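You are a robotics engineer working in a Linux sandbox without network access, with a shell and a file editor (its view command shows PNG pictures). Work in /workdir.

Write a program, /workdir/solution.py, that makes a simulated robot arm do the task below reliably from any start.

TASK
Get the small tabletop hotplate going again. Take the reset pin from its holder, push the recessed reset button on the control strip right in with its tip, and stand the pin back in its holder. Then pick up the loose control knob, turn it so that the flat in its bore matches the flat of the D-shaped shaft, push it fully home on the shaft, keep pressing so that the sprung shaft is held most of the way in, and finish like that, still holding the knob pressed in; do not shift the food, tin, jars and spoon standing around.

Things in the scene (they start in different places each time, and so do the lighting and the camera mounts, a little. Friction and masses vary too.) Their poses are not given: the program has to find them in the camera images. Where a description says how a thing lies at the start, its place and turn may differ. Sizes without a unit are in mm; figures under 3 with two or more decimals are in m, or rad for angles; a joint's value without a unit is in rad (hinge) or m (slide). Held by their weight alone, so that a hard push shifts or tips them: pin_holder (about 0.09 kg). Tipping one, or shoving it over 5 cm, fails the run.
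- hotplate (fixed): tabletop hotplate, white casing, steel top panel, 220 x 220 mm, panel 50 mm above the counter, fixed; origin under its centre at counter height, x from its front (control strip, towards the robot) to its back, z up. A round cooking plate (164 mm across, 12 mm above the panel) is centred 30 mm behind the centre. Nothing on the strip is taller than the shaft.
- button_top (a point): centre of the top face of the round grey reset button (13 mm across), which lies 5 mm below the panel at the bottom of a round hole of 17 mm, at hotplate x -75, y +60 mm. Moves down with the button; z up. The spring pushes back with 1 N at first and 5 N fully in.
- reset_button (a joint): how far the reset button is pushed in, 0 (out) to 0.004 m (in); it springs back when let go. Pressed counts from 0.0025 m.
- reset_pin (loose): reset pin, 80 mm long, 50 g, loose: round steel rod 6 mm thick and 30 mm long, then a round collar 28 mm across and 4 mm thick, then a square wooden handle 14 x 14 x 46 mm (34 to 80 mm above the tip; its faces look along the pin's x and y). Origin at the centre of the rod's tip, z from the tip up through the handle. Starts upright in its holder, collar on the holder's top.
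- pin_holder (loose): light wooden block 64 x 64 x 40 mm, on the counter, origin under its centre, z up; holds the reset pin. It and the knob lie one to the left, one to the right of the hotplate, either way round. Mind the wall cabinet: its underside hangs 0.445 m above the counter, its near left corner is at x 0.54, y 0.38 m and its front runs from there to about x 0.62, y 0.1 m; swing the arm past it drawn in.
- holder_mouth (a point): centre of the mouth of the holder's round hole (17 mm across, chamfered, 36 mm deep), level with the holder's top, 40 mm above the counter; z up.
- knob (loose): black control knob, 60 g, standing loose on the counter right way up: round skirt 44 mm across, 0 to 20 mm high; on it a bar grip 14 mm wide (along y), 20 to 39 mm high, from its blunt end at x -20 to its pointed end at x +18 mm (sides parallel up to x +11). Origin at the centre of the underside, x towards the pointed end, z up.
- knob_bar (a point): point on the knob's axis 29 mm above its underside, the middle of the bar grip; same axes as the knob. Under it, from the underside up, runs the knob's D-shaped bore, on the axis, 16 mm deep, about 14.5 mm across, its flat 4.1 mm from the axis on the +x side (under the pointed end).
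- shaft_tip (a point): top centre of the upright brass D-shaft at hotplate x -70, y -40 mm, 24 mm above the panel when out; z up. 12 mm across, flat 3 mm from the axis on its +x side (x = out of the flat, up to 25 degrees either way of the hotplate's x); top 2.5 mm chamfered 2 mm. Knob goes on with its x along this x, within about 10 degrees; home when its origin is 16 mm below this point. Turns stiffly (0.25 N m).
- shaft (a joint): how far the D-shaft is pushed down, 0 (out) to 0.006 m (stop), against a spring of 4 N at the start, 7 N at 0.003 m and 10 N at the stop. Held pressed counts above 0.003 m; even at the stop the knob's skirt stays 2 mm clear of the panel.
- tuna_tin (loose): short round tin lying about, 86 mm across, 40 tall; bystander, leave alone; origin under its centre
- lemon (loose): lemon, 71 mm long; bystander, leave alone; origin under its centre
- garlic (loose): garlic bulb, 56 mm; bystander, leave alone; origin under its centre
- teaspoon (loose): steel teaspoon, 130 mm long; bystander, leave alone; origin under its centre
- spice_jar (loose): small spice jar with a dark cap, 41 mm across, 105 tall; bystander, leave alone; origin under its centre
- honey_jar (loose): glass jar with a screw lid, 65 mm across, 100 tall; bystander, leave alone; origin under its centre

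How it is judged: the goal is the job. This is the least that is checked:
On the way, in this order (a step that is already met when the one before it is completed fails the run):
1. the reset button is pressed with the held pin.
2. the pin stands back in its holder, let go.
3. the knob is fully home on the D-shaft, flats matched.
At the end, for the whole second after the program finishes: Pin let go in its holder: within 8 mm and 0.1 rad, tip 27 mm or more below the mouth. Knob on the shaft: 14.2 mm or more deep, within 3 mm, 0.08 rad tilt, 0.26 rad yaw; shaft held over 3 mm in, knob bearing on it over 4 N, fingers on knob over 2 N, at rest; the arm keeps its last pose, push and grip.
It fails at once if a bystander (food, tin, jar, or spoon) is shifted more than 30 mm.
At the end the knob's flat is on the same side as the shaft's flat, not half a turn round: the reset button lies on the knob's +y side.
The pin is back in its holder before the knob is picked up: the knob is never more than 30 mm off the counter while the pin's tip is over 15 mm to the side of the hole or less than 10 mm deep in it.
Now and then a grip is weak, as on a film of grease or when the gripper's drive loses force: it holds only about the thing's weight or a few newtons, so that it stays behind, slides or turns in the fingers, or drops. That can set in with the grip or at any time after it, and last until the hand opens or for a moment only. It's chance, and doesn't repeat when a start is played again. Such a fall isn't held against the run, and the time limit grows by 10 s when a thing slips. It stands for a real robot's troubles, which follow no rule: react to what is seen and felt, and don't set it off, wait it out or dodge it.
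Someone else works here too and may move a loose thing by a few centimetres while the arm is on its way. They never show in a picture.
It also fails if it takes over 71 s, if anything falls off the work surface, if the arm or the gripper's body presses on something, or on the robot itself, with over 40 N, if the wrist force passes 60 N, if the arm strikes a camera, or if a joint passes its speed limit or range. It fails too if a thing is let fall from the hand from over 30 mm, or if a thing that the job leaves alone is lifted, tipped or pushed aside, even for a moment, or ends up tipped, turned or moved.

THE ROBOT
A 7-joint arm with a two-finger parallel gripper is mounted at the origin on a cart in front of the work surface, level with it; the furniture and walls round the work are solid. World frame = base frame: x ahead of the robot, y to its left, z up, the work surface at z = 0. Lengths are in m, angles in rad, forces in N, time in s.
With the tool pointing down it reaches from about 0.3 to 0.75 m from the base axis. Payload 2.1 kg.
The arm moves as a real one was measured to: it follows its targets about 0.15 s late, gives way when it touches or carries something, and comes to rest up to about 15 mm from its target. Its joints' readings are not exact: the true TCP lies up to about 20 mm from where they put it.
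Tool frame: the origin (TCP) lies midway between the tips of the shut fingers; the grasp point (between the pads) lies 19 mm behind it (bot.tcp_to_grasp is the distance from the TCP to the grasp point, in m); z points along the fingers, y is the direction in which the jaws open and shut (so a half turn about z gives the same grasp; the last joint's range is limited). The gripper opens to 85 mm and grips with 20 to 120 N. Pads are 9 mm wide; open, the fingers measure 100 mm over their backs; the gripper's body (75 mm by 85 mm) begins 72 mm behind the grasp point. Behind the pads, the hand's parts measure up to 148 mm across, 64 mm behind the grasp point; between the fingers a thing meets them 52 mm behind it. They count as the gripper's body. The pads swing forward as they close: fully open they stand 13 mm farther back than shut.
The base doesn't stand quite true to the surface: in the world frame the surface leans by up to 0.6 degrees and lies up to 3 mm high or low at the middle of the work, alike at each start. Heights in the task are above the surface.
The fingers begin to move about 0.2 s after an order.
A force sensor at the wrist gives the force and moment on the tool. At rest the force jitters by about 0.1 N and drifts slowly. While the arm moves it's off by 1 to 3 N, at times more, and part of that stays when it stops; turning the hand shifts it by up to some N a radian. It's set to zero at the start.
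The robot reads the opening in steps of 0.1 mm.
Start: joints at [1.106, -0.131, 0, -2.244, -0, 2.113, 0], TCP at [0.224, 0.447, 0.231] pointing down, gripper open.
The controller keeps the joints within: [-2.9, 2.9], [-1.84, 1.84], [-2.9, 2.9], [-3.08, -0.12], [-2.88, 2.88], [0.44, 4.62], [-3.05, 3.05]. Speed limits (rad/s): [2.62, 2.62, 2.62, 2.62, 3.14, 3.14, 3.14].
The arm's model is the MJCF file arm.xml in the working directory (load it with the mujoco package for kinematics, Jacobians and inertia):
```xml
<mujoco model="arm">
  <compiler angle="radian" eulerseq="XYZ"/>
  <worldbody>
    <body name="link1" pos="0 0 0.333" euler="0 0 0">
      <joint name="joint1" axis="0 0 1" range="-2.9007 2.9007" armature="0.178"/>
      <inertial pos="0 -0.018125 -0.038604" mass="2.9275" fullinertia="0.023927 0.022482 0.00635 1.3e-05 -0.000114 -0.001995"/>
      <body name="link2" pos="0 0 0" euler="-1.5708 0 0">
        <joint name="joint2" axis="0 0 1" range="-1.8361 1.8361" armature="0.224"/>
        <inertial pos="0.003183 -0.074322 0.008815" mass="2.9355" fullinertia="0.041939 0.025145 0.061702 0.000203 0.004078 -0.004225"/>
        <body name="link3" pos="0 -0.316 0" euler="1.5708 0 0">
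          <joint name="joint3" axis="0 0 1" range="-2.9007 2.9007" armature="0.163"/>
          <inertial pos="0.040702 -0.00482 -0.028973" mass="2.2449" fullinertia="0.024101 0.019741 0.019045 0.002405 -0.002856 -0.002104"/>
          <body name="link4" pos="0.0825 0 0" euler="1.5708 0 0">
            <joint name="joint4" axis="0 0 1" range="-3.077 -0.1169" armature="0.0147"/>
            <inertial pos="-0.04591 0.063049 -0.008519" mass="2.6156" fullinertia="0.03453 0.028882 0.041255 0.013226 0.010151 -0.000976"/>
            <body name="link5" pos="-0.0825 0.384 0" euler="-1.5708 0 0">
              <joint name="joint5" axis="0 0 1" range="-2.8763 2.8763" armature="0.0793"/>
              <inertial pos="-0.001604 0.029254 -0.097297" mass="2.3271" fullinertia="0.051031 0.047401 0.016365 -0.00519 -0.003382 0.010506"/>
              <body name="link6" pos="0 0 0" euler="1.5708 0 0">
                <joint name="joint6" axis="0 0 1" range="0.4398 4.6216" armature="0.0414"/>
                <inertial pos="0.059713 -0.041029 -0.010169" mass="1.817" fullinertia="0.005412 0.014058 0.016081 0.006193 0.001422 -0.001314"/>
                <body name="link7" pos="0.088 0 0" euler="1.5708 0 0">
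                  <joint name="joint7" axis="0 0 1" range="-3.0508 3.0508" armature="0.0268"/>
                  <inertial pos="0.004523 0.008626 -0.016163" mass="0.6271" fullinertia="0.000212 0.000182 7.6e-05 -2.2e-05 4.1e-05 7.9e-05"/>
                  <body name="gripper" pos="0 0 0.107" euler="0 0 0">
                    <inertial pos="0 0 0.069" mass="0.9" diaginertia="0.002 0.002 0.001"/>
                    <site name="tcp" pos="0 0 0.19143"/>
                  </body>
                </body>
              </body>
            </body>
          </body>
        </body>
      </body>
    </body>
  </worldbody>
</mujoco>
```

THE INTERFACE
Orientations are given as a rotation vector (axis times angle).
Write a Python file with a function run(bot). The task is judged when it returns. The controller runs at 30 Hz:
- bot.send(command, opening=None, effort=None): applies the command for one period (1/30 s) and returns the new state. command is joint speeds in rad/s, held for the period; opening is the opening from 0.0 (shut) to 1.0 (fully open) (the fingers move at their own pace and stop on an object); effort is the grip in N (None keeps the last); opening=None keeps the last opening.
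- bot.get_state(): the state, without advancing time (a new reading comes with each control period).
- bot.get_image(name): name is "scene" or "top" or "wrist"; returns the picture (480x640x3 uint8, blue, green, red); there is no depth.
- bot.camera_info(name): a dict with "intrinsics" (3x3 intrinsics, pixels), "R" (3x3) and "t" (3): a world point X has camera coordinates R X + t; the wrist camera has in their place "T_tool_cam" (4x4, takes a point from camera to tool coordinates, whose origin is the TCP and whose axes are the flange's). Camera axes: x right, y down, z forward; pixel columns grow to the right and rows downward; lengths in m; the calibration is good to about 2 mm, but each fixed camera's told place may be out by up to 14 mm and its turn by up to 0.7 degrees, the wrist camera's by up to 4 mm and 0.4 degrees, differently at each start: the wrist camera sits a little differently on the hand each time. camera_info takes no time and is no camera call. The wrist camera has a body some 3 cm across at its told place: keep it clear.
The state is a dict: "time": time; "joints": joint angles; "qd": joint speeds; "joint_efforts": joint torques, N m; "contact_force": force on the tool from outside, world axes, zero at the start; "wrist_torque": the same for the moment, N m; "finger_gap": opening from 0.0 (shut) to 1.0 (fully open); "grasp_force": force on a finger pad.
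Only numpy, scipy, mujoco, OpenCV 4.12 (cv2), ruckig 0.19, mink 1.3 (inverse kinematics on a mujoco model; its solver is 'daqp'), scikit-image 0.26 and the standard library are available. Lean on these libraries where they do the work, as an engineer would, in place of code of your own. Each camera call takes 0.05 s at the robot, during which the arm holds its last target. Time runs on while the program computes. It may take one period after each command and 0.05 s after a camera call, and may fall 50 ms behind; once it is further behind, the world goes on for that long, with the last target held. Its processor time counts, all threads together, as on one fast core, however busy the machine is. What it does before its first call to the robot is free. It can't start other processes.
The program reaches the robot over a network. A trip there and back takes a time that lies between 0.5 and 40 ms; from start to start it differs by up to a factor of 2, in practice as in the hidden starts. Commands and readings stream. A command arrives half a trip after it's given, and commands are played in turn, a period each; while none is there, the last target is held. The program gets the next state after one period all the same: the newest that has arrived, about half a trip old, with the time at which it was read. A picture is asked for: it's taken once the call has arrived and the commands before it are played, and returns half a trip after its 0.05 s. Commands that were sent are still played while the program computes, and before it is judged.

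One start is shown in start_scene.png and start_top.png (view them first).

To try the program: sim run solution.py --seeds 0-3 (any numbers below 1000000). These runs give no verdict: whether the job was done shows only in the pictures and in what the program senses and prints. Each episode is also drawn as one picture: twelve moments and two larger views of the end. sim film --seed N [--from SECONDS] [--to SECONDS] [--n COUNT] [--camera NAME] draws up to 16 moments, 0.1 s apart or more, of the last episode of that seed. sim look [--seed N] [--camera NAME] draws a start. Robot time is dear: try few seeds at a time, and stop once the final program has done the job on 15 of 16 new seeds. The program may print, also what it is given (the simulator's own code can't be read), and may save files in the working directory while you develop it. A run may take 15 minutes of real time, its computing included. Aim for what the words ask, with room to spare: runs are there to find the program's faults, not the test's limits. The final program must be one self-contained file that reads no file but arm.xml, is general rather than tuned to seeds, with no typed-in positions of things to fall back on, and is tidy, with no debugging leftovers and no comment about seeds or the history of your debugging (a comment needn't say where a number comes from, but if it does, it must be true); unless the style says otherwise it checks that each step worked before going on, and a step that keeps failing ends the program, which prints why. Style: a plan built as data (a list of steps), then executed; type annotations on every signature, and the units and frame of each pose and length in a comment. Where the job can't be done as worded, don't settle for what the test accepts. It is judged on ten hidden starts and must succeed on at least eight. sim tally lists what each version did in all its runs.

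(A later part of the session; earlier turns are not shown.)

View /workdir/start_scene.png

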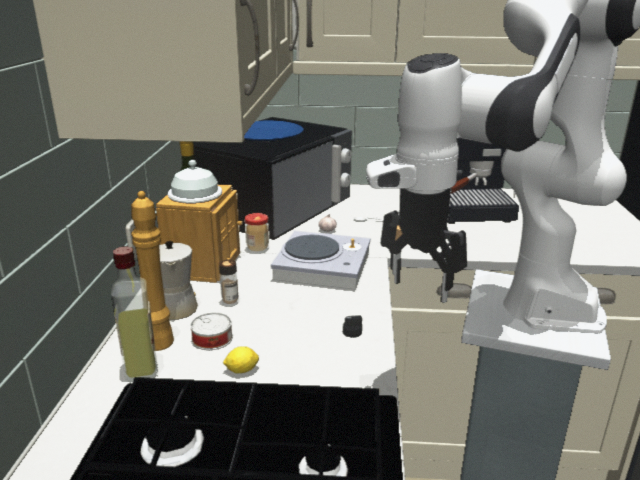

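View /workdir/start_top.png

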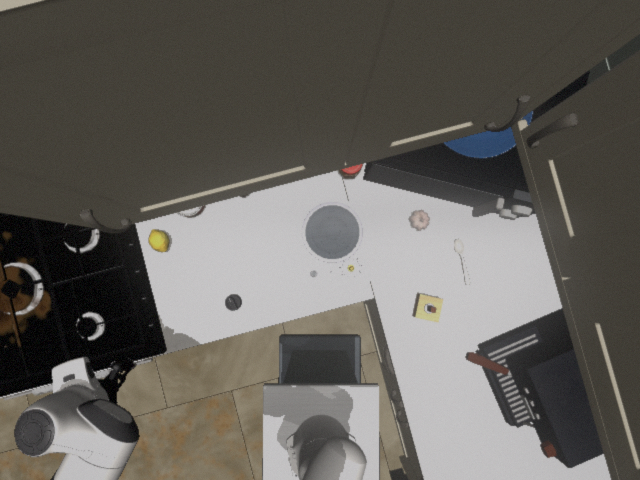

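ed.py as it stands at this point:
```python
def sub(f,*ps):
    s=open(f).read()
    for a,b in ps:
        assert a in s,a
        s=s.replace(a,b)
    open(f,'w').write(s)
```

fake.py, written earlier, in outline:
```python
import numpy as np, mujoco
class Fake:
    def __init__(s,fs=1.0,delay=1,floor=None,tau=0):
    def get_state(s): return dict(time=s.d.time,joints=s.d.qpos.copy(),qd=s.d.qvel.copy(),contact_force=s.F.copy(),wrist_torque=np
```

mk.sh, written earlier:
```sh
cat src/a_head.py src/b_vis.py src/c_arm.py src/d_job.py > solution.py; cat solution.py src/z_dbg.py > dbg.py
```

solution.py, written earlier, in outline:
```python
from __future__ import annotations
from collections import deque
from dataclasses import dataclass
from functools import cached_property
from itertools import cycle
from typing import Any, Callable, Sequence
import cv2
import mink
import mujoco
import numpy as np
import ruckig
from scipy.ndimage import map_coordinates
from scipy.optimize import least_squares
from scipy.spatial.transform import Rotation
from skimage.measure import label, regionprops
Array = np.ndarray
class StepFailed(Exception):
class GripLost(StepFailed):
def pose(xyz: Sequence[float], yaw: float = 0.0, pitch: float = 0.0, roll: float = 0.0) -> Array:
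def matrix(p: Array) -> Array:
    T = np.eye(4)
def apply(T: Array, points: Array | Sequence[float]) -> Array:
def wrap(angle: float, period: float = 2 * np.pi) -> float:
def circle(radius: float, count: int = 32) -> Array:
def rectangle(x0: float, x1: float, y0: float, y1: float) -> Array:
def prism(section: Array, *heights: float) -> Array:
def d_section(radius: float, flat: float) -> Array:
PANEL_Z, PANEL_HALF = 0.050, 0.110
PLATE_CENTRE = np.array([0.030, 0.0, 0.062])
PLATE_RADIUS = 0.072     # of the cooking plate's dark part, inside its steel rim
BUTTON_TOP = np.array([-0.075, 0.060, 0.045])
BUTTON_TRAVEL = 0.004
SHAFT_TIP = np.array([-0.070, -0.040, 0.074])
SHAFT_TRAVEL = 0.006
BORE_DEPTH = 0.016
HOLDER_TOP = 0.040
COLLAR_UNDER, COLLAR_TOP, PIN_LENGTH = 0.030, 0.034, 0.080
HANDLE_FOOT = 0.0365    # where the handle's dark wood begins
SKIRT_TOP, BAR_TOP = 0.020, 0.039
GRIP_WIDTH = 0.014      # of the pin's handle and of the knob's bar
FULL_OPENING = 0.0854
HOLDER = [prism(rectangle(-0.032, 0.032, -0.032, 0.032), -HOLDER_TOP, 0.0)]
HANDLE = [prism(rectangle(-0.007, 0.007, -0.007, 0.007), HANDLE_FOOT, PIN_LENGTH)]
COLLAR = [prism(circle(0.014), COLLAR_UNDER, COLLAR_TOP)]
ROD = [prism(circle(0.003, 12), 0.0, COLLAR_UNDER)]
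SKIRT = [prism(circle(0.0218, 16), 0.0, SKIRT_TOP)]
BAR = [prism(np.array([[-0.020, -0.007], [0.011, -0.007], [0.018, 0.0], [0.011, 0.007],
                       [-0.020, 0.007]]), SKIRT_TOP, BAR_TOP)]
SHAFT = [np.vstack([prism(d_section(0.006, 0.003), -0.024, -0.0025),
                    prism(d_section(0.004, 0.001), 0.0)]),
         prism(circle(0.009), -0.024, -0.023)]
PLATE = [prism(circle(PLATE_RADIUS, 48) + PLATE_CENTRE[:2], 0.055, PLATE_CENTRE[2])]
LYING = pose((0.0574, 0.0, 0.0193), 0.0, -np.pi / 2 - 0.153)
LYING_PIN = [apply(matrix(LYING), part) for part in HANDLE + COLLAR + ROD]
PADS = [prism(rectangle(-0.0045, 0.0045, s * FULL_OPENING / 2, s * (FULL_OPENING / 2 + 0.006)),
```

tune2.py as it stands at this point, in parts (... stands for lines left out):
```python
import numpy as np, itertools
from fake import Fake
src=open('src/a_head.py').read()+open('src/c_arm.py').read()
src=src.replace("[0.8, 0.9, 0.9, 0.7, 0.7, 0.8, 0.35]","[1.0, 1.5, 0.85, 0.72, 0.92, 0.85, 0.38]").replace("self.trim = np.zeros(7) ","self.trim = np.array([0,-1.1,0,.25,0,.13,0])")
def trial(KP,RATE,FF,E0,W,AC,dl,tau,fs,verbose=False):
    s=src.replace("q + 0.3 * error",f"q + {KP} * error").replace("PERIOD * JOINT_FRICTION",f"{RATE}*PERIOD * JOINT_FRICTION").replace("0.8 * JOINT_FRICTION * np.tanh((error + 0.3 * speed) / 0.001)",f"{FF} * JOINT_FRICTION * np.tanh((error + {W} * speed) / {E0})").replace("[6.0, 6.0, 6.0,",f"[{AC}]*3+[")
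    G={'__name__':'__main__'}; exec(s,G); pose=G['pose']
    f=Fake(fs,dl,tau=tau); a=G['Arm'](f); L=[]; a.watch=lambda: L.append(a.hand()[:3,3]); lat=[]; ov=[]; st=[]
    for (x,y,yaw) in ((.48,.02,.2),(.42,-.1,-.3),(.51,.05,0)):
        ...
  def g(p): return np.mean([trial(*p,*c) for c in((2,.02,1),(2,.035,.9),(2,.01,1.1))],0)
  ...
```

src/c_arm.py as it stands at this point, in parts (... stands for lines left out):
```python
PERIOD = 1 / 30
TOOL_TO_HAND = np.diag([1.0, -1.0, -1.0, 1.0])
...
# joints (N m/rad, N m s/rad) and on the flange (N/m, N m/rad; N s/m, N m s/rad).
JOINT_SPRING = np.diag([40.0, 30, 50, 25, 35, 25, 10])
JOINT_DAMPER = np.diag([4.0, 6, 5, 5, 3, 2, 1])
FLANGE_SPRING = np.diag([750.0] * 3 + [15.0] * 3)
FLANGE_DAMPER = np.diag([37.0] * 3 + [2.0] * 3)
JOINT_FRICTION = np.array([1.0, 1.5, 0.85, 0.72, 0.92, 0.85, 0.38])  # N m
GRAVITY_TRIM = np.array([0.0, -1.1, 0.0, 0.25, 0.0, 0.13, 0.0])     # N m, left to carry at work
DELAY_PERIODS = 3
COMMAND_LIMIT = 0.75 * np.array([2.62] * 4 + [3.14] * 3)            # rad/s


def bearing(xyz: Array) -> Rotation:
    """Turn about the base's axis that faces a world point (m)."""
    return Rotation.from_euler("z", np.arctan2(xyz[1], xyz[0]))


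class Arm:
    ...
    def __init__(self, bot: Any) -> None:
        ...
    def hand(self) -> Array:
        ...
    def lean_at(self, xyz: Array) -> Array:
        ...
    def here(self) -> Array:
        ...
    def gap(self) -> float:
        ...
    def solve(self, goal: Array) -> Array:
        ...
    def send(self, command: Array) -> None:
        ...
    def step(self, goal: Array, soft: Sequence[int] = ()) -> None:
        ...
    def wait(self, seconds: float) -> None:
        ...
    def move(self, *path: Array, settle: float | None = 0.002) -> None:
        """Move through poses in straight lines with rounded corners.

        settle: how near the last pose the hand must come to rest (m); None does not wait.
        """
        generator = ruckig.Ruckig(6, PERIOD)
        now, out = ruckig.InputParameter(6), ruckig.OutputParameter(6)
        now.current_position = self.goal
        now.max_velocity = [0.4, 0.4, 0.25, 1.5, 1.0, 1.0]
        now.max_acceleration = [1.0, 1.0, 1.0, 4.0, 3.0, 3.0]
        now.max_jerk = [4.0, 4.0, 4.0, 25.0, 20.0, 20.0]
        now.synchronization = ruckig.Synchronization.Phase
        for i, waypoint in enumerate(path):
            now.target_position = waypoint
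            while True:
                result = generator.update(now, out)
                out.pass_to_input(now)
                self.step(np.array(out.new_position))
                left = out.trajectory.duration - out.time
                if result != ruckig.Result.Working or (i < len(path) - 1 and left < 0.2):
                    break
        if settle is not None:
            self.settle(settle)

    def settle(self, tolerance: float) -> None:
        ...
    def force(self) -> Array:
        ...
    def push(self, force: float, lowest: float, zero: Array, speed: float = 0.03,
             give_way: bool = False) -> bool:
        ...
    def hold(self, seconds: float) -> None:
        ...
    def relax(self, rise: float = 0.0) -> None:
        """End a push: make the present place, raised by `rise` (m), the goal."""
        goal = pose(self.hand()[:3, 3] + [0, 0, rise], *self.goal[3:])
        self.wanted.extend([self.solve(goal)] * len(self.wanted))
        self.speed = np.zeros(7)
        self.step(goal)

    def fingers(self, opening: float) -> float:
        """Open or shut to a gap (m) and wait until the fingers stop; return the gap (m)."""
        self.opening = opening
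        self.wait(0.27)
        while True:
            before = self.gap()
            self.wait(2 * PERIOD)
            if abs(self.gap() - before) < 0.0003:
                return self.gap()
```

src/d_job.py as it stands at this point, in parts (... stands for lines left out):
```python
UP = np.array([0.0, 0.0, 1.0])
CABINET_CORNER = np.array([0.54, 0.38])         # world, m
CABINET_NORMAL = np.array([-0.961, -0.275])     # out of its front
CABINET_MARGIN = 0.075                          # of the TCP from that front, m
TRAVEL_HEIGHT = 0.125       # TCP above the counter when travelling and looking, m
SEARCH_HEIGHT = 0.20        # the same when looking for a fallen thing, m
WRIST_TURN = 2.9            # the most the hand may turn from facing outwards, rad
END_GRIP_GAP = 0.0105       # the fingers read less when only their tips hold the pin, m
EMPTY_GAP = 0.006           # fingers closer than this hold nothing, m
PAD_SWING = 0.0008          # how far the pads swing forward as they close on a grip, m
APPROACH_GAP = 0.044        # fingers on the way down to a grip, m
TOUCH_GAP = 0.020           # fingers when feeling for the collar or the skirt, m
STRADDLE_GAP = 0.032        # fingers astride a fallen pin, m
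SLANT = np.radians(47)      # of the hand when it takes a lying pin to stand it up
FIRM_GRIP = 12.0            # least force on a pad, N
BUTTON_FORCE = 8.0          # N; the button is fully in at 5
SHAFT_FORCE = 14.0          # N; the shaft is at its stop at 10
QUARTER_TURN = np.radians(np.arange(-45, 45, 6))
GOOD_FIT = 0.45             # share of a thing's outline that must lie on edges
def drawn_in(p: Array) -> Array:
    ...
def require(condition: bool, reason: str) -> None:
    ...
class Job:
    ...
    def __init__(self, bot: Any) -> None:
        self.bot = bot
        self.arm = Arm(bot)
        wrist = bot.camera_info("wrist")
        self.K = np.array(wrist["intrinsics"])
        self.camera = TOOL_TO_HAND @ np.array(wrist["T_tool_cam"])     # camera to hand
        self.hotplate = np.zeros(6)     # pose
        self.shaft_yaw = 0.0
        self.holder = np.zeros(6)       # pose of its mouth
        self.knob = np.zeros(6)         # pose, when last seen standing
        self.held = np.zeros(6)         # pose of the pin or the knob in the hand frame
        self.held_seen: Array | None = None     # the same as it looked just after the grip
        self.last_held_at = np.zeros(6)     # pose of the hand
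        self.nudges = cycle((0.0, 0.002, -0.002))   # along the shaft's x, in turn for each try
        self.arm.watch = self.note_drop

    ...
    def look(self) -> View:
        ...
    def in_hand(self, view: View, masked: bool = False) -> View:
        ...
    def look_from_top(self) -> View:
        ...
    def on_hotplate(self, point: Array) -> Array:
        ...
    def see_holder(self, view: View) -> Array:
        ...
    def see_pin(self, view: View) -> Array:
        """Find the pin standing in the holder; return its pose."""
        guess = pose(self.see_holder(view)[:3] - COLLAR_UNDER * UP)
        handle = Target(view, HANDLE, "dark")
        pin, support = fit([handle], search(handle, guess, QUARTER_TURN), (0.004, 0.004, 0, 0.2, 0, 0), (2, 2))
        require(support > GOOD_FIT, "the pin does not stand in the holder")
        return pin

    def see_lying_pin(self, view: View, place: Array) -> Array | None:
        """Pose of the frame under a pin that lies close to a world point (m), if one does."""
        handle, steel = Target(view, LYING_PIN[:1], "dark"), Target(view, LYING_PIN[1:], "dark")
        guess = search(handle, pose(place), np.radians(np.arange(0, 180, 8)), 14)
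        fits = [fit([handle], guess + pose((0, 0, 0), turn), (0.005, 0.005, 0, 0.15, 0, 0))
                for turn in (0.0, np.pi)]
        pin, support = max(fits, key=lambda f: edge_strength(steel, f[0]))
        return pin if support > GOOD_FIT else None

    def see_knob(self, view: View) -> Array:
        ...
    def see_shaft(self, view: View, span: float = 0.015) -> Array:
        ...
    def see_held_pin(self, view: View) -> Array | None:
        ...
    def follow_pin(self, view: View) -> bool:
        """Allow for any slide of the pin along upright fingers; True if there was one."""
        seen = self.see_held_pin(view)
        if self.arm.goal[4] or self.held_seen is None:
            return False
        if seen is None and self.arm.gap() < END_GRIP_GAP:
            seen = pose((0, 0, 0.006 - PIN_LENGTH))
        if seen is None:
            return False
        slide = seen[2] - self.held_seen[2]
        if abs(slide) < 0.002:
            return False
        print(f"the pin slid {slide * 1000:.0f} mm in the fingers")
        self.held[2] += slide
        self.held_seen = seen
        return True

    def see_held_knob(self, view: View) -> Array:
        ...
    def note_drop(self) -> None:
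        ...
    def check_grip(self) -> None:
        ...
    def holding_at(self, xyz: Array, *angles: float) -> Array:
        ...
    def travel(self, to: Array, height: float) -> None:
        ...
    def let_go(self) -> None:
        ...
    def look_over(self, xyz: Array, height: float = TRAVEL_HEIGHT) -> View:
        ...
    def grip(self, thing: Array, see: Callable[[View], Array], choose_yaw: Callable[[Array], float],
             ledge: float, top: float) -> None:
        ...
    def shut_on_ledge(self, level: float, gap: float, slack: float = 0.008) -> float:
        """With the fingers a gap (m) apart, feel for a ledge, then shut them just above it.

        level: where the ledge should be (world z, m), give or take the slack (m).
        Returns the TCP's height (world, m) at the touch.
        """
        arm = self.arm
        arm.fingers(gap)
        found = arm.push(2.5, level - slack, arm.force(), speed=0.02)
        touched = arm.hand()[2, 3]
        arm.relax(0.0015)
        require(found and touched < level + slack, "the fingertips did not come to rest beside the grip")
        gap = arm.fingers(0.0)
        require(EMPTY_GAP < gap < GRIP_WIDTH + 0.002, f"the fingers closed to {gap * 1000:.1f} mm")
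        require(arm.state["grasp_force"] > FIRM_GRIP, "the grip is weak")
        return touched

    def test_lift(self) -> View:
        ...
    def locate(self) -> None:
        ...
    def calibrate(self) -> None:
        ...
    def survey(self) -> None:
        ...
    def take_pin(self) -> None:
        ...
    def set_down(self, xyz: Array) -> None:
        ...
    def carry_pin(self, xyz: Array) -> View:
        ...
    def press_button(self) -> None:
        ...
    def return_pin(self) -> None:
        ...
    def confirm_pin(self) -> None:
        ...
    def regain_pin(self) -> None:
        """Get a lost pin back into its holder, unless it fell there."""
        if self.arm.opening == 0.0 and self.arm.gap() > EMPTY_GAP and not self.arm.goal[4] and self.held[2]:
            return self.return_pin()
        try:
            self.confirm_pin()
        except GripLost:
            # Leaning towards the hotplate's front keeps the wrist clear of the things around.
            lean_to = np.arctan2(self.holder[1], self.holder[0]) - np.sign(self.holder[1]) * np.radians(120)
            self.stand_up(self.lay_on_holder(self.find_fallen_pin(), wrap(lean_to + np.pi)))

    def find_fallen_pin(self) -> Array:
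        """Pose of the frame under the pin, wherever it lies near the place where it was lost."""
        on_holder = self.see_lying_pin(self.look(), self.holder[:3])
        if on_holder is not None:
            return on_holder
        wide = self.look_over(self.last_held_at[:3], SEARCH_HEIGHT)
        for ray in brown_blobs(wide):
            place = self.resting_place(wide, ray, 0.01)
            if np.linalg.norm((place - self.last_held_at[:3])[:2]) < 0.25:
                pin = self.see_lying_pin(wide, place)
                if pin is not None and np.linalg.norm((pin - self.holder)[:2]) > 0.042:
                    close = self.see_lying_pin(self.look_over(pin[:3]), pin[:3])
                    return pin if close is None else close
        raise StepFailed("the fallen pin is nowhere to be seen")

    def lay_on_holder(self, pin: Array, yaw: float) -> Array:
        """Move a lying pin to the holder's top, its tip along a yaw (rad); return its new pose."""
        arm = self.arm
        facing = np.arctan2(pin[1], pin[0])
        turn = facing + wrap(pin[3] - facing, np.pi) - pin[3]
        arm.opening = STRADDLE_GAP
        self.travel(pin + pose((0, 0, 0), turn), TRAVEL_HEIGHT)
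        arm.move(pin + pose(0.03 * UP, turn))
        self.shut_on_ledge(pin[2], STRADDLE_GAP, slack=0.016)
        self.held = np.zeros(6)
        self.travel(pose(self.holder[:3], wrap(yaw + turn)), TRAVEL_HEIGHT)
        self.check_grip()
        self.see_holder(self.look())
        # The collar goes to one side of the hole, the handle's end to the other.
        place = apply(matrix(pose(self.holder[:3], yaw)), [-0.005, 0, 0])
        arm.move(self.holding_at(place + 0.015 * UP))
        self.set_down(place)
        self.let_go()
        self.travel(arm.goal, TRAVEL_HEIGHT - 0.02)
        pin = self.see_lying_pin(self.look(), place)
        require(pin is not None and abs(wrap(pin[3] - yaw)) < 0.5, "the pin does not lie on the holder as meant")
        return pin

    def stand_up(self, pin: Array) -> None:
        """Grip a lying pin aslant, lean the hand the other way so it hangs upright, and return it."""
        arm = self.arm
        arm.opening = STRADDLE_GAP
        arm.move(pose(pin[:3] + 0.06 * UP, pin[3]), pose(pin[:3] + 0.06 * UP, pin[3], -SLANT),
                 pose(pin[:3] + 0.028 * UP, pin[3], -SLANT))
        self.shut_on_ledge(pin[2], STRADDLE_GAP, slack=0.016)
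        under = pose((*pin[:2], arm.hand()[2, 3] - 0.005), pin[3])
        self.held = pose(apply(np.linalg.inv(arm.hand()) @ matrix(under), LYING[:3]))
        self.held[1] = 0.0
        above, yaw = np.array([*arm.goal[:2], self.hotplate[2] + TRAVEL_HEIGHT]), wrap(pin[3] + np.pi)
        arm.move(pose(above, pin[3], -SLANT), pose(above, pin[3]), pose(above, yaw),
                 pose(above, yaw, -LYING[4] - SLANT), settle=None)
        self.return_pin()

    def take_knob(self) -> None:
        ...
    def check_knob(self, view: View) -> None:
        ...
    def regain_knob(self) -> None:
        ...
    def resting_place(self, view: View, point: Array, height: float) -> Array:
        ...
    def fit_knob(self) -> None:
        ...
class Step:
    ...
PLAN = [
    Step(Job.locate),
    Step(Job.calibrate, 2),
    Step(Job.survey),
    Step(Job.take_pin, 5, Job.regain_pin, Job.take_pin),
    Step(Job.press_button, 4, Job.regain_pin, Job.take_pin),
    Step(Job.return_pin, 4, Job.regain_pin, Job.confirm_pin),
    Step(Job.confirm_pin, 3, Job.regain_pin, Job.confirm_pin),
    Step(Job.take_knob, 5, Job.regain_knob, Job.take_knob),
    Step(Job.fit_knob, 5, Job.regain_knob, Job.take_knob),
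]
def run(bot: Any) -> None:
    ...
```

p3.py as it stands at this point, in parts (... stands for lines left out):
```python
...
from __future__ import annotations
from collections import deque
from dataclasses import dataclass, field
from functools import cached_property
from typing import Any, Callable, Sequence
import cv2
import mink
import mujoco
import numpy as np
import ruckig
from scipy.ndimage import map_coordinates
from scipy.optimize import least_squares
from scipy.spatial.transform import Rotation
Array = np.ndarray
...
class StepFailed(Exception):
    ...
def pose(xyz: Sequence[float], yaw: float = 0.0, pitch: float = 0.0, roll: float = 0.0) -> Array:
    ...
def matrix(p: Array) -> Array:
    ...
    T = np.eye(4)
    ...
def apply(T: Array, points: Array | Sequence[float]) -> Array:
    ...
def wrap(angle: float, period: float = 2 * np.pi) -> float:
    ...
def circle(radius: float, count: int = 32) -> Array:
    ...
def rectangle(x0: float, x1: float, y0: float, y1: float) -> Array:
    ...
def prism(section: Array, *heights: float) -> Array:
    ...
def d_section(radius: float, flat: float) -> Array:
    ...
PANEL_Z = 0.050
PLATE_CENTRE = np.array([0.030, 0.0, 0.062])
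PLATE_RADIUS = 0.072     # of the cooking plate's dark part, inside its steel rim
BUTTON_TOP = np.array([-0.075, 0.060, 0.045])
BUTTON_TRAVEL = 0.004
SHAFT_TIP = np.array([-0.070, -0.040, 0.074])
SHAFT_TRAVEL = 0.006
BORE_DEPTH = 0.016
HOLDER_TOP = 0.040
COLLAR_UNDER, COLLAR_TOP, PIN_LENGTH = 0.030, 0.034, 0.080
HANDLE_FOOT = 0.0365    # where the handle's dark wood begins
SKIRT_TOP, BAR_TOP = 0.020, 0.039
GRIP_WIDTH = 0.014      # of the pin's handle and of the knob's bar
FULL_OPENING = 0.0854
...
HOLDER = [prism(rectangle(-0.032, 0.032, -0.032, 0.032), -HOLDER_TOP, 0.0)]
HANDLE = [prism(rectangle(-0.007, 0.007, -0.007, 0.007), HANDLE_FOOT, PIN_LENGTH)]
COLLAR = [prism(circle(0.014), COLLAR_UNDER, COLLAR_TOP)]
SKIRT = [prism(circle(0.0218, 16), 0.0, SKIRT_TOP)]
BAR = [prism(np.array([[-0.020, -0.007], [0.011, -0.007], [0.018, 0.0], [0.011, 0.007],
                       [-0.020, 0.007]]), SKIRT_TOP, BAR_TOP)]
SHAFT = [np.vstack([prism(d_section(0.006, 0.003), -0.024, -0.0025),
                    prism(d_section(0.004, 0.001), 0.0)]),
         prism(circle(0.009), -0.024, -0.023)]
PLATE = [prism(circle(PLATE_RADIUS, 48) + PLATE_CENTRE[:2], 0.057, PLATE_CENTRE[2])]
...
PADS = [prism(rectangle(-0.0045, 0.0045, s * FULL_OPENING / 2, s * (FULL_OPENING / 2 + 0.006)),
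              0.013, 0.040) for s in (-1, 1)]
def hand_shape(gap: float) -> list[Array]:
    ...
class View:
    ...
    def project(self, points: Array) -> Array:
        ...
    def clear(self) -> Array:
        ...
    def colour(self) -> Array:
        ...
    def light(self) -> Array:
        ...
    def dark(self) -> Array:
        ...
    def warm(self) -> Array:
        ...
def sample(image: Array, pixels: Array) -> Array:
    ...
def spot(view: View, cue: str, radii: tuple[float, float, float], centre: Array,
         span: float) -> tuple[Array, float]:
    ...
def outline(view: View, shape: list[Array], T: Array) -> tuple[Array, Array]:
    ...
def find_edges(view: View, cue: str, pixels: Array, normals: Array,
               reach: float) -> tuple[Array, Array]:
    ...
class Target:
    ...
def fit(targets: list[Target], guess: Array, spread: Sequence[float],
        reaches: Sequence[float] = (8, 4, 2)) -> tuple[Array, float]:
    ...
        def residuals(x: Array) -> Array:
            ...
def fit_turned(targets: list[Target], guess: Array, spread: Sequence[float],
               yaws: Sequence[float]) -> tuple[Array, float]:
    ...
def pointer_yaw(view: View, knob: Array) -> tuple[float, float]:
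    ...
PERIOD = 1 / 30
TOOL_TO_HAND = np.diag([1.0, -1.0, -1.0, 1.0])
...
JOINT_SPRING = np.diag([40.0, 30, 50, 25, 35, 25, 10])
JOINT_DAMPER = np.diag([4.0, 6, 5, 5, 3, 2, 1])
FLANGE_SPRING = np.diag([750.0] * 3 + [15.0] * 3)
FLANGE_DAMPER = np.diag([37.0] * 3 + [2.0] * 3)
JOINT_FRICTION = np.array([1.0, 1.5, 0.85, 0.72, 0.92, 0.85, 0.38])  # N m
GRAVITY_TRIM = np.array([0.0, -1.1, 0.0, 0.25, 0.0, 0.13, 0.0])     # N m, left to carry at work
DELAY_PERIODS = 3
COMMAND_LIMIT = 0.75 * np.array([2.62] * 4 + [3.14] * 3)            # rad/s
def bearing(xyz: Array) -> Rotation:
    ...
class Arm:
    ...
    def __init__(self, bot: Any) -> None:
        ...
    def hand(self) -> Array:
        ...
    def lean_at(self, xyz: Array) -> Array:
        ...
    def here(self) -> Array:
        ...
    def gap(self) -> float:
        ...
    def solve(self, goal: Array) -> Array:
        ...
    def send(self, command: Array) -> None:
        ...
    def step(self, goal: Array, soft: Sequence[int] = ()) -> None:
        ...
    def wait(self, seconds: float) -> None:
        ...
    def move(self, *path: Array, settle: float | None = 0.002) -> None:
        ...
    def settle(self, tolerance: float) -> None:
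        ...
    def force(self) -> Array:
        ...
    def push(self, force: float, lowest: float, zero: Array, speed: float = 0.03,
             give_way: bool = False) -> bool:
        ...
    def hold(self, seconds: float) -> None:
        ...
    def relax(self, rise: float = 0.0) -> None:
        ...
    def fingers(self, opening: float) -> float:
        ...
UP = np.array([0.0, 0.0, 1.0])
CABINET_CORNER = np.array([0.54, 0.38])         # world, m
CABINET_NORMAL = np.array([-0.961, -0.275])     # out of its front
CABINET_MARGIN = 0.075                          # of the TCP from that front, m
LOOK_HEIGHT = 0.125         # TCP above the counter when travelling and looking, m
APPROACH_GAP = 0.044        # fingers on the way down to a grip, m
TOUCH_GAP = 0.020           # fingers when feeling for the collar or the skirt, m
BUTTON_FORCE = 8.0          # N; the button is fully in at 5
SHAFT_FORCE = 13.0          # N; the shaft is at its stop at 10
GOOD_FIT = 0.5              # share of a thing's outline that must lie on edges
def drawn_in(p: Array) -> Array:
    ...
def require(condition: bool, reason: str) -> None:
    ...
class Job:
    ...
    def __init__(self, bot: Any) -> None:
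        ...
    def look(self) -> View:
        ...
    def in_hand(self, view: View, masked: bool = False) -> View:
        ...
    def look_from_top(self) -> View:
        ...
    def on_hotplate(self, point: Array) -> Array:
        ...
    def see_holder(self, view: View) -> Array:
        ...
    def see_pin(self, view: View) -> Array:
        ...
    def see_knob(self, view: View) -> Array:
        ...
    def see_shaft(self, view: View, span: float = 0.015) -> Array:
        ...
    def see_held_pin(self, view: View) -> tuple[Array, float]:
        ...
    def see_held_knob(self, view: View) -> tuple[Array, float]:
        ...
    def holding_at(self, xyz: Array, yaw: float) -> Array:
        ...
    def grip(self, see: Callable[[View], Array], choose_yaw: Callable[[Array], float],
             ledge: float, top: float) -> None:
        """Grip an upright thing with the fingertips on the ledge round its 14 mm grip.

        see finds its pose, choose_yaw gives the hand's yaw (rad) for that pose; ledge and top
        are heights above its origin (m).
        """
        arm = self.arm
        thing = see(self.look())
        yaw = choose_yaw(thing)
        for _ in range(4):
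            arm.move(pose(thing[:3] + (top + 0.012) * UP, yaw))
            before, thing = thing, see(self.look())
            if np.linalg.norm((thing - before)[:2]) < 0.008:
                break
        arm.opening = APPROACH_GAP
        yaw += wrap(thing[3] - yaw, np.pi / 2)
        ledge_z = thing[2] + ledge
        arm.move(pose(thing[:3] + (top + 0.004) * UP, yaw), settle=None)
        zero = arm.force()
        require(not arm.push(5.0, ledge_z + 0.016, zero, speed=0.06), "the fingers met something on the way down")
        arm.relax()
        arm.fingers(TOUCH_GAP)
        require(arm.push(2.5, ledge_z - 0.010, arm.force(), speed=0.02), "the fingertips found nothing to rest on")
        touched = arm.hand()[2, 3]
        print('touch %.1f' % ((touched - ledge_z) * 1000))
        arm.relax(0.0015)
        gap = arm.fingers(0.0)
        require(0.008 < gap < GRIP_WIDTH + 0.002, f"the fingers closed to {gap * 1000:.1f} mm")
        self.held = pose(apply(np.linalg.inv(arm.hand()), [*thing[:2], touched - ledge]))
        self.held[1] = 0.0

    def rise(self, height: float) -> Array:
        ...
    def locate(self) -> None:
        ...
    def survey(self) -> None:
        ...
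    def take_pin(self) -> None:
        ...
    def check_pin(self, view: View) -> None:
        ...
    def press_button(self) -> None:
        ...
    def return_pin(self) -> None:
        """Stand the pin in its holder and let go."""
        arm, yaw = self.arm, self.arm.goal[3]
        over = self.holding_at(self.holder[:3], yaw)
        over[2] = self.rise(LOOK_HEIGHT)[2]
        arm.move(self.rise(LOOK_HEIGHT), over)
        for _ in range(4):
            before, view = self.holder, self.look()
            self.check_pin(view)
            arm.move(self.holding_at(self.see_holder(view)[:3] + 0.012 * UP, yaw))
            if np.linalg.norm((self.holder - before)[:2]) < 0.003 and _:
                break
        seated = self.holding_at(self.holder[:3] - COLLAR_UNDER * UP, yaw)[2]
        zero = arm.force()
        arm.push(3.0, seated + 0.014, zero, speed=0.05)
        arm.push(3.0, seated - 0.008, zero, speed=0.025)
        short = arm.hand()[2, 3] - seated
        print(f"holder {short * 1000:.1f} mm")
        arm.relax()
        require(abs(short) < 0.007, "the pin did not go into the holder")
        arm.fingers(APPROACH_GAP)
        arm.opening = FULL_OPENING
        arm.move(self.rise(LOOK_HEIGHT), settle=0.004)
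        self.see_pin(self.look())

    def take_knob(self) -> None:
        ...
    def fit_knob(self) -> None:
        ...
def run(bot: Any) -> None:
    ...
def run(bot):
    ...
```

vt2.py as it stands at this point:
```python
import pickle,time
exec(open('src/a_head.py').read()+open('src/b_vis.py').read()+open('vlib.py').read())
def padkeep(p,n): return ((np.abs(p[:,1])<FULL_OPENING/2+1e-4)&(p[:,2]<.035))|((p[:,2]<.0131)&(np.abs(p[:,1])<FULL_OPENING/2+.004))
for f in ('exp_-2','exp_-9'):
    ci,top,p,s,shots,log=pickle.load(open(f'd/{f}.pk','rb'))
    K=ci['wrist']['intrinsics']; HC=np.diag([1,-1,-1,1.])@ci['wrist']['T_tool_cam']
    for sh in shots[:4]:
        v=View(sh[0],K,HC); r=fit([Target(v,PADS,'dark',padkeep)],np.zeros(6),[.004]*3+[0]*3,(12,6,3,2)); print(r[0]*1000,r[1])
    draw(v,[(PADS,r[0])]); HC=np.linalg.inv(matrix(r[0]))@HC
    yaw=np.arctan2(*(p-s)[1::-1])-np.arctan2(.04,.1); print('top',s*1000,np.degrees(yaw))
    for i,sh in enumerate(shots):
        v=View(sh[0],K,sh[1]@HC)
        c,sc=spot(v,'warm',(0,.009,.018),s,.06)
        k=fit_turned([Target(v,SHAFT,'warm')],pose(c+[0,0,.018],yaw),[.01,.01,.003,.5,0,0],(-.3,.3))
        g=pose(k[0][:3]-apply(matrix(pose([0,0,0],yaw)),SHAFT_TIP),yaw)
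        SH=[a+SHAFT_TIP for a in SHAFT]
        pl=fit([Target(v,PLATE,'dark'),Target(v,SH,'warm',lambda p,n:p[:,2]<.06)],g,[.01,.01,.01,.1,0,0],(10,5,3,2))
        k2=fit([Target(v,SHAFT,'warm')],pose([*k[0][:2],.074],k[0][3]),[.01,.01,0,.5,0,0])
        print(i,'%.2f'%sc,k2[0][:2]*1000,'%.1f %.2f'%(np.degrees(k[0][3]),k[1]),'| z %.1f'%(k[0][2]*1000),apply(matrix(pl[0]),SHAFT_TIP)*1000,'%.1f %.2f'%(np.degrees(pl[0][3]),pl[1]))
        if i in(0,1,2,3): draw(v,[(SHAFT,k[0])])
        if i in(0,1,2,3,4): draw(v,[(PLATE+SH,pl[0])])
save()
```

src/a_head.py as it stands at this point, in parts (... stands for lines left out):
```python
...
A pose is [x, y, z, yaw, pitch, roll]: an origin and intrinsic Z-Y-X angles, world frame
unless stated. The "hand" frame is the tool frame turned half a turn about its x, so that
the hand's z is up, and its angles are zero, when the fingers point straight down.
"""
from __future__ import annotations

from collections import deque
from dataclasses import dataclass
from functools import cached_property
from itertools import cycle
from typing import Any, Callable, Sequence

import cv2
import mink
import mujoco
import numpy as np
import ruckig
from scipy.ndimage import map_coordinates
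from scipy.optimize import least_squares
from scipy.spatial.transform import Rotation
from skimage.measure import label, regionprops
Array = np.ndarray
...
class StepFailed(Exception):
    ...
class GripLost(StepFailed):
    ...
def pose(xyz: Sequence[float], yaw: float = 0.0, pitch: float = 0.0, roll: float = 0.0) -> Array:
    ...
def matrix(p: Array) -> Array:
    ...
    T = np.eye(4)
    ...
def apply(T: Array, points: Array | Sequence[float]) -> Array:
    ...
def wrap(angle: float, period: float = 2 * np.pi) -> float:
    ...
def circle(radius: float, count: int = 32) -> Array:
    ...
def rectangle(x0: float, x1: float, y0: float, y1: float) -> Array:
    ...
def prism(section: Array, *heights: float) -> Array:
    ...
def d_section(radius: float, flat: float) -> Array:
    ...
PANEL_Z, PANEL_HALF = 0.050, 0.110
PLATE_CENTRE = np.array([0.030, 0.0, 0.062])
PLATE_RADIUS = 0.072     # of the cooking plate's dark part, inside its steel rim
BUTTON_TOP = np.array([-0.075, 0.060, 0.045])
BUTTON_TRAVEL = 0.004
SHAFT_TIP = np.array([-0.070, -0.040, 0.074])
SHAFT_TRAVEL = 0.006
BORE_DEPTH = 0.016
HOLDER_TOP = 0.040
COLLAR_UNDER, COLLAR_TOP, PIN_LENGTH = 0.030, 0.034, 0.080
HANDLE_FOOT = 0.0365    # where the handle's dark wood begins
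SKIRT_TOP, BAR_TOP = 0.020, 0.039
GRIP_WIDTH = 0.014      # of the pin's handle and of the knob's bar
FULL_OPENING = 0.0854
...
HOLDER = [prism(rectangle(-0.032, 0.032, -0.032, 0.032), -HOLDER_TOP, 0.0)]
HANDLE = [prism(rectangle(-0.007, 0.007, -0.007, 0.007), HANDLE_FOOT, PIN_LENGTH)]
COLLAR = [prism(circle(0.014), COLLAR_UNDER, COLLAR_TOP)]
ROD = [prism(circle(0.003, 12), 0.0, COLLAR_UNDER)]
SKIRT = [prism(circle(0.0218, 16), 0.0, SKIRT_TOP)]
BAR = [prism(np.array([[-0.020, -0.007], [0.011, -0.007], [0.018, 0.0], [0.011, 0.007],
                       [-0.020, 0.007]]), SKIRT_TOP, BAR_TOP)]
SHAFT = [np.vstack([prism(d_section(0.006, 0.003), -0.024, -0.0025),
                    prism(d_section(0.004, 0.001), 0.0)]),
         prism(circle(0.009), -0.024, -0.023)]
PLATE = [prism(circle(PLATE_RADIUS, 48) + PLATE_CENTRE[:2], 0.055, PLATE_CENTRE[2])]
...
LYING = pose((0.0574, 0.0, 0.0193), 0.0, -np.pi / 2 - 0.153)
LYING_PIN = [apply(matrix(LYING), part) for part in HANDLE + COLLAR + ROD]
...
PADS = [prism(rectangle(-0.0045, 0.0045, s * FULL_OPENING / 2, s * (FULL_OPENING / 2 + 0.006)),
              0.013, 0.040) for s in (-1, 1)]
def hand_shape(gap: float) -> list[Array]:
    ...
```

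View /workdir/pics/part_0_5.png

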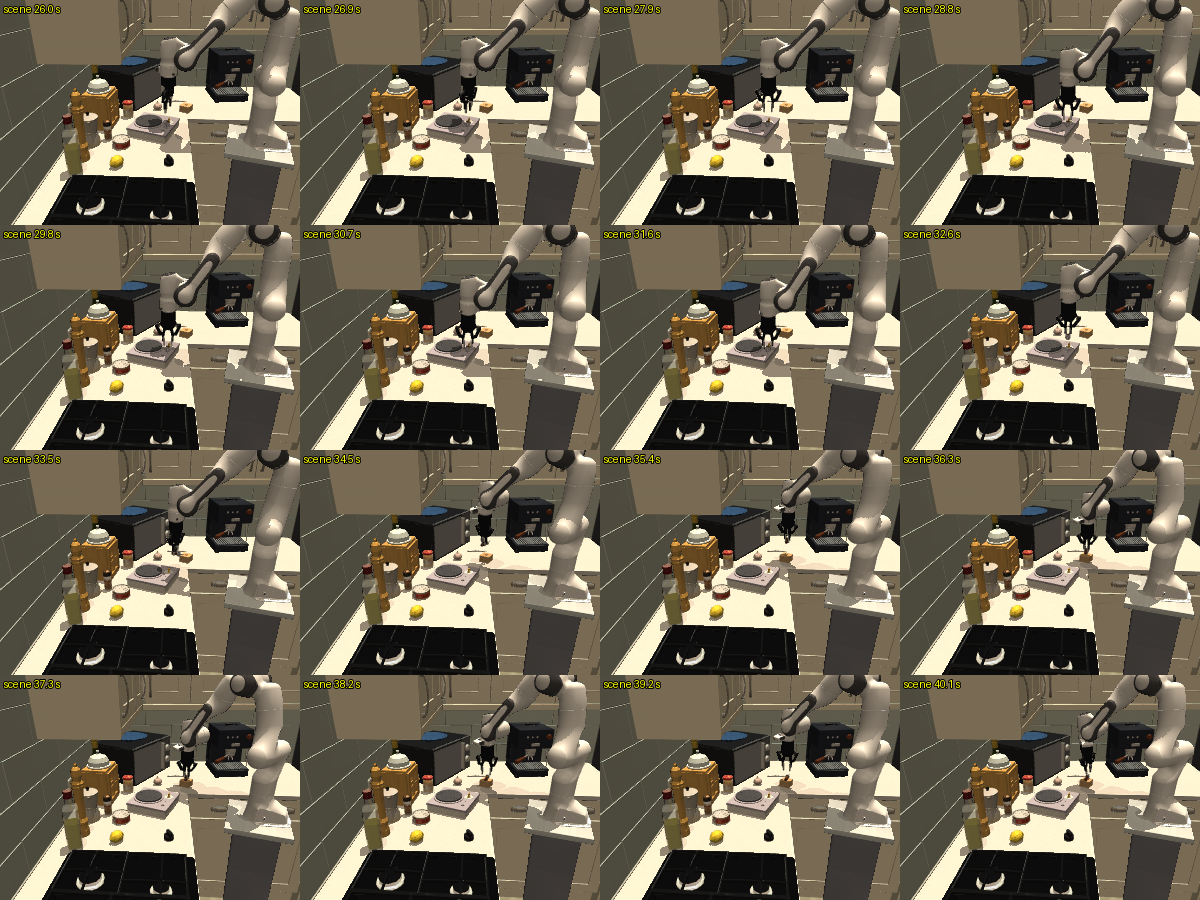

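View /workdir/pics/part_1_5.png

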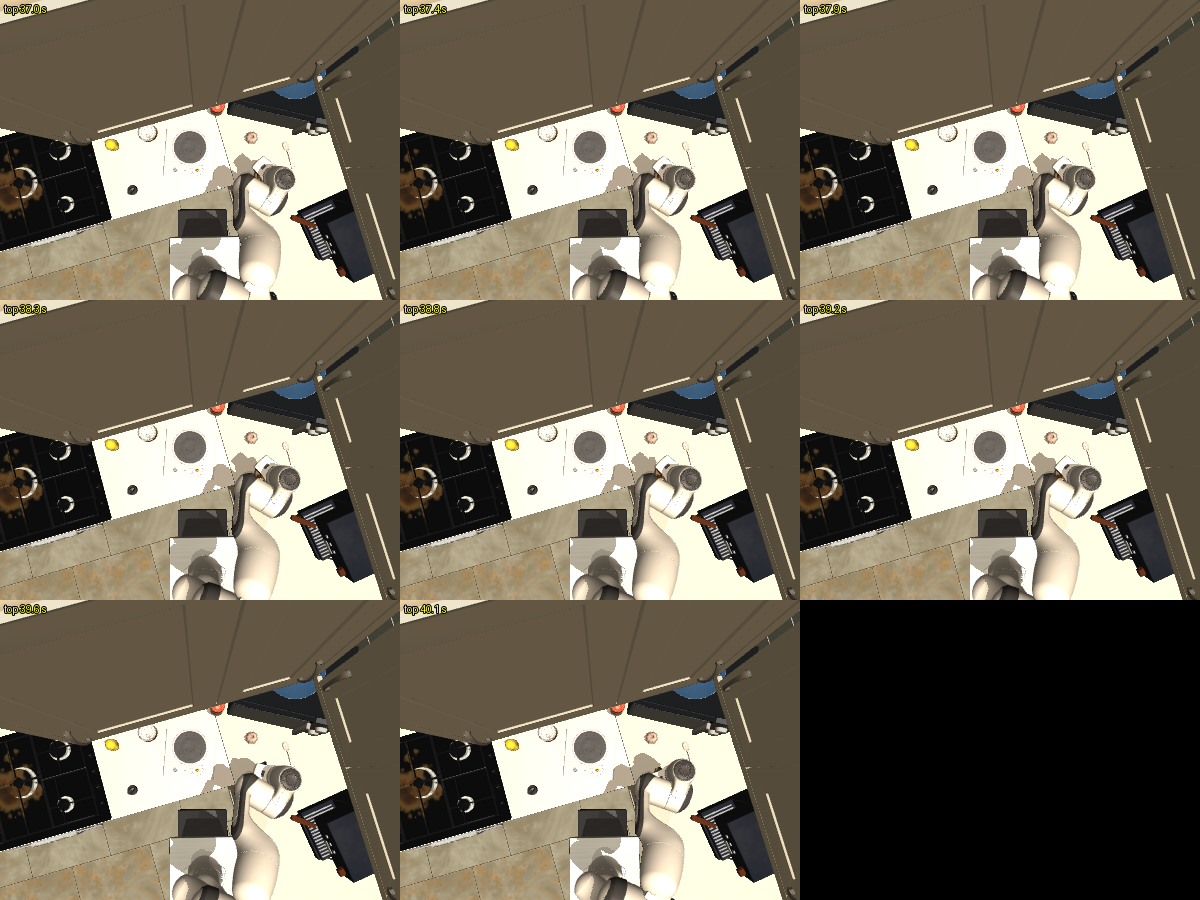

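```bash
cd /workdir; python - <<'E'
from ed import sub
sub('src/c_arm.py',('''            now.target_position = waypoint
''','''            facing = np.arctan2(waypoint[1], waypoint[0])
            now.target_position = pose(waypoint[:3], facing + wrap(waypoint[3] - facing), *waypoint[4:])
'''),('''                left = out''','''                if np.linalg.norm(self.state["contact_force"] - force) > BUMP_FORCE:
                    self.relax()
                    raise StepFailed("the hand bumped into something")
                left = out'''),("        now.current_position = self.goal\n","        force = self.state[\"contact_force\"]\n        now.current_position = self.goal\n"),
("DELAY_PERIODS = 3\n","DELAY_PERIODS = 3\nBUMP_FORCE = 20.0                                                   # N\n"),
("goal = pose(self.hand()[:3, 3] + [0, 0, rise], *self.goal[3:])","goal = pose(self.hand()[:3, 3] + [0, 0, rise], *self.goal[3:])"))
sub('src/d_job.py',("if self.arm.goal[4] or self.held_seen is None:","if self.held_seen is None:"),(" and not self.arm.goal[4] and self.held[2]:"," and self.held_seen is not None:"),
("        self.held = np.zeros(6)\n        self.travel","        self.held, self.held_seen = np.zeros(6), None\n        self.travel"))
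E
sh mk.sh; cat > iktest.py <<'E'
from solution import *
from fake import Fake
np.set_printoptions(precision=2,suppress=True,linewidth=200)
for h in ((.37,.22),(.46,.35),(.36,.36),(.38,-.2),(.47,-.32),(.36,-.33)):
    f=Fake(1,2,tau=.02); a=Arm(f); Q=[]; a.watch=lambda:Q.append(np.r_[a.state['joints'],a.state['qd'],a.data.xpos[6]])
    yaw=wrap(np.arctan2(h[1],h[0])-np.sign(h[1])*np.radians(120)+np.pi); p=np.array([*h,.047]); ab=p+.085*UP
    a.move(pose(ab,yaw)); Q.clear(); t=f.d.time
    a.move(pose(p+.06*UP,yaw),pose(p+.06*UP,yaw,-SLANT),pose(p+.005*UP,yaw,-SLANT)); print(h,'pick',a.state['joints'],a.data.xpos[6])
    y2=wrap(yaw+np.pi); a.move(pose(ab,yaw,-SLANT),pose(ab,yaw),pose(ab,y2),pose(ab,y2,-LYING[4]-SLANT),pose(p+.025*UP,y2,-LYING[4]-SLANT)); print('  ins',a.state['joints'],a.data.xpos[6],f.d.time-t)
    Q=np.array(Q); print('  ',Q[:,:7].min(0),Q[:,:7].max(0),np.abs(Q[:,7:14]).max(0))
E
python iktest.py
```

```text
(0.37, 0.22) pick [ 0.16  0.1   0.   -2.66  1.37  2.31 -2.63] [0.33 0.05 0.31]
  ins [ 0.1   0.08  0.   -2.67  1.36  2.21  0.5 ] [0.33 0.03 0.32] 9.23333333333467
   [ 0.08 -0.26 -0.   -2.73 -0.01  2.16 -2.64] [ 0.54  0.12  0.   -2.58  1.38  2.59  2.11] [0.66 0.69 0.01 0.39 2.1  0.84 2.13]
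(0.46, 0.35) pick [ 0.38  0.38  0.   -2.24  1.33  2.32 -2.42] [0.42 0.17 0.3 ]
  ins [ 0.34  0.36  0.   -2.25  1.36  2.24  0.68] [0.43 0.15 0.31] 9.200000000001344
   [ 0.33  0.14 -0.   -2.28 -0.01  2.2  -2.43] [ 0.65  0.39  0.   -2.08  1.36  2.52  2.11] [0.44 0.5  0.02 0.48 1.88 0.68 1.82]
(0.36, 0.36) pick [ 0.48  0.25  0.   -2.44  1.36  2.32 -2.53] [0.35 0.18 0.31]
  ins [ 0.43  0.23  0.   -2.45  1.37  2.23  0.59] [0.36 0.16 0.31] 9.233333333334643
   [ 0.41 -0.04 -0.   -2.49 -0.01  2.19 -2.53] [ 0.79  0.26  0.   -2.33  1.38  2.57  2.11] [0.53 0.57 0.02 0.43 2.01 0.77 1.99]
(0.38, -0.2) pick [-0.11  0.1  -0.   -2.66 -1.37  2.31  2.63] [ 0.33 -0.04  0.31]
  ins [-0.04  0.08 -0.   -2.67 -1.36  2.21 -0.5 ] [ 0.33 -0.01  0.32] 9.233333333334777
   [-0.49 -0.26 -0.   -2.73 -1.37  2.16 -2.11] [-0.03  0.12  0.   -2.59  0.01  2.59  2.64] [0.67 0.69 0.02 0.39 2.1  0.84 2.14]
(0.47, -0.32) pick [-0.33  0.36 -0.   -2.27 -1.33  2.33  2.44] [ 0.43 -0.14  0.3 ]
  ins [-0.28  0.34 -0.   -2.28 -1.36  2.24 -0.67] [ 0.43 -0.12  0.31] 9.233333333334777
   [-0.6   0.12 -0.   -2.31 -1.36  2.2  -2.11] [-0.27  0.37  0.   -2.11  0.01  2.53  2.44] [0.45 0.5  0.02 0.47 1.9  0.7  1.85]
(0.36, -0.33) pick [-0.42  0.21 -0.   -2.5  -1.37  2.32  2.56] [ 0.35 -0.16  0.31]
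  ins [-0.36  0.19 -0.   -2.51 -1.37  2.23 -0.56] [ 0.35 -0.14  0.32] 9.266666666668115
   [-0.75 -0.09 -0.   -2.56 -1.41  2.18 -2.11] [-0.35  0.22  0.   -2.4   0.01  2.58  2.56] [0.56 0.59 0.03 0.42 2.05 0.79 2.05]
```

```bash
cd /workdir; python - <<'E'
from ed import sub
sub('src/d_job.py',('''        arm.move(pose(pin[:3] + 0.06 * UP, pin[3]), pose(pin[:3] + 0.06 * UP, pin[3], -SLANT),
                 pose(pin[:3] + 0.028 * UP, pin[3], -SLANT))
''','''        arm.move(pose(pin[:3] + 0.045 * UP, pin[3], -SLANT), pose(pin[:3] + 0.022 * UP, pin[3], -SLANT))
'''),('''        arm.move(pose(above, pin[3], -SLANT), pose(above, pin[3]), pose(above, yaw),
''','''        arm.move(arm.goal + pose(0.03 * UP), pose(above, pin[3]), pose(above, yaw),
'''),('''        try:
            self.confirm_pin()
        except GripLost:
            # Leaning towards the hotplate's front keeps the wrist clear of the things around.
            lean_to = np.arctan2(self.holder[1], self.holder[0]) - np.sign(self.holder[1]) * np.radians(120)
            self.stand_up(self.lay_on_holder(self.find_fallen_pin(), wrap(lean_to + np.pi)))
''','''        pin = self.find_fallen_pin()
        if pin is not None:
            # Leaning towards the hotplate's front keeps the wrist clear of the things around.
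            lean_to = np.arctan2(self.holder[1], self.holder[0]) - np.sign(self.holder[1]) * np.radians(120)
            self.stand_up(self.lay_on_holder(pin, wrap(lean_to + np.pi)))
'''),('''    def find_fallen_pin(self) -> Array:
        """Pose of the frame under the pin, wherever it lies near the place where it was lost."""
        on_holder = self.see_lying_pin(self.look(), self.holder[:3])
        if on_holder is not None:
            return on_holder
''','''    def find_fallen_pin(self) -> Array | None:
        """Pose of the frame under the lost pin where it lies; None if it stands in the holder."""
        if np.linalg.norm((self.last_held_at - self.holder)[:2]) < 0.05:
            view = self.look_over(self.holder[:3])
            with suppress(StepFailed):
                self.see_pin(view)
                return None
            pin = self.see_lying_pin(view, self.holder[:3])
            if pin is not None:
                return pin
'''),('''                    close = self.see_lying_pin(self.look_over(pin[:3]), pin[:3])
                    return pin if close is None else close
''','''                    return pin
'''),('''        self.travel(pin + pose((0, 0, 0), turn), TRAVEL_HEIGHT)
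        arm.move(pin + pose(0.03 * UP, turn))
''','''        self.travel(pin + pose((0, 0, 0), turn), TRAVEL_HEIGHT)
        closer = self.see_lying_pin(self.look(), pin[:3])
        if closer is not None:
            pin[:2] = closer[:2]
        arm.move(pin + pose(0.024 * UP, turn))
'''),
('''        found = arm.push(2.5, level - slack, arm.force(), speed=0.02)''','''        zero = arm.force()
        found = arm.push(2.5, level + 0.009, zero, speed=0.04) or arm.push(2.5, level - slack, zero, speed=0.02)'''))
sub('src/a_head.py',("from dataclasses","from contextlib import suppress\nfrom dataclasses"))
sub('src/c_arm.py',("[0.4, 0.4, 0.25, 1.5, 1.0, 1.0]","[0.4, 0.4, 0.25, 1.8, 1.0, 1.0]"),('''        self.opening = opening
        self.wait(0.27)
''','''        if opening != self.opening:
            self.opening = opening
            self.wait(0.27)
'''))
E
sh mk.sh;  (cat dbg.py; echo "CASES=[]; FORCED={13625:('press_button',0.75),69566:('return_pin',0.6),57622:('press_button',1.5)}"; cat src/z_drop.py) > drop.py; sim run drop.py --seeds 1,5,2
```

```text
seed 1: ran (42.3 s, 1.08 s of it while the program computed)
  peaks (forces smoothed over 0.04 s; joint_speed as a share of its limit): {'wrist_N': 32.91, 'joint_speed': 0.84}
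  printed:
    drop press_button 0.75
    0.0 s: locate done
    2.0 s: calibrate done
    4.5 s: survey done
    12.8 s: take_pin done
    14.6 s: press_button failed: it slipped out of the fingers
    24.5 s: regain_pin failed: it slipped out of the fingers
    40.4 s: regain_pin failed: the hand bumped into something
    41.0 s: regain_pin failed: the hand bumped into something
    giving up: press_button keeps failing
    tag 13625 lean [20.  13.2  0. ] hotplate [577.1  62.7   7.2 170.5] shaft 4 knob [ 450.7 -278.5    7.2] 0 holder [443.6 230.9  47.8]
    support brate 0.87 held_pin 1.00 holder 0.85 lying_pin 0.26 pin 0.66 shaft 0.91 ey 0.91
seed 5: ran (38.3 s, 0.72 s of it while the program computed)
  peaks (forces smoothed over 0.04 s; joint_speed as a share of its limit): {'wrist_N': 48.67, 'joint_speed': 1.02}
  printed:
    drop return_pin 0.6
    0.0 s: locate done
    2.0 s: calibrate done
    4.6 s: survey done
    13.0 s: take_pin done
    DBG button True 2.2 mm
    17.8 s: press_button done
    20.2 s: return_pin failed: it slipped out of the fingers
    36.4 s: regain_pin failed: the hand bumped into something
    36.9 s: regain_pin failed: the hand bumped into something
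    37.0 s: regain_pin failed: the hand bumped into something
    giving up: return_pin keeps failing
    tag 69566 lean [17.8 17.3  0. ] hotplate [540.6  51.7   6.6 -98.3] shaft -6 knob [385.5 316.1   5.5] 0 holder [ 427.  -278.1   48.5]
    support brate 0.87 held_pin 1.00 holder 0.85 lying_pin 0.64 pin 0.73 shaft 0.94 ey 0.87
seed 2: ran (19.97 s, 1.02 s of it while the program computed)
  peaks (forces smoothed over 0.04 s; joint_speed as a share of its limit): {'wrist_N': 3.73, 'joint_speed': 0.44}
  printed:
    drop press_button 1.5
    0.0 s: locate done
    2.3 s: calibrate done
    4.7 s: survey done
    13.2 s: take_pin done
    15.5 s: press_button failed: it slipped out of the fingers
    17.5 s: regain_pin failed: the fallen pin is nowhere to be seen
    18.0 s: regain_pin failed: the fallen pin is nowhere to be seen
    18.5 s: regain_pin failed: the fallen pin is nowhere to be seen
    giving up: press_button keeps failing
    tag 57622 lean [18.4 16.1  0. ] hotplate [ 537.2  -66.4    6.1 -176.1] shaft -2 knob [ 369.2 -266.9    6.1] 0 holder [378.3 317.8  47.9]
    support brate 0.89 held_pin 1.00 holder 0.89 lying_pin 0.19 pin 0.73 shaft 0.95 ey 0.81
seed 1 drawn, picture: /workdir/pics/film_30_1.png
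seed 2 drawn, picture: /workdir/pics/film_30_2.png
seed 5 drawn, picture: /workdir/pics/film_30_5.png
3 run
```

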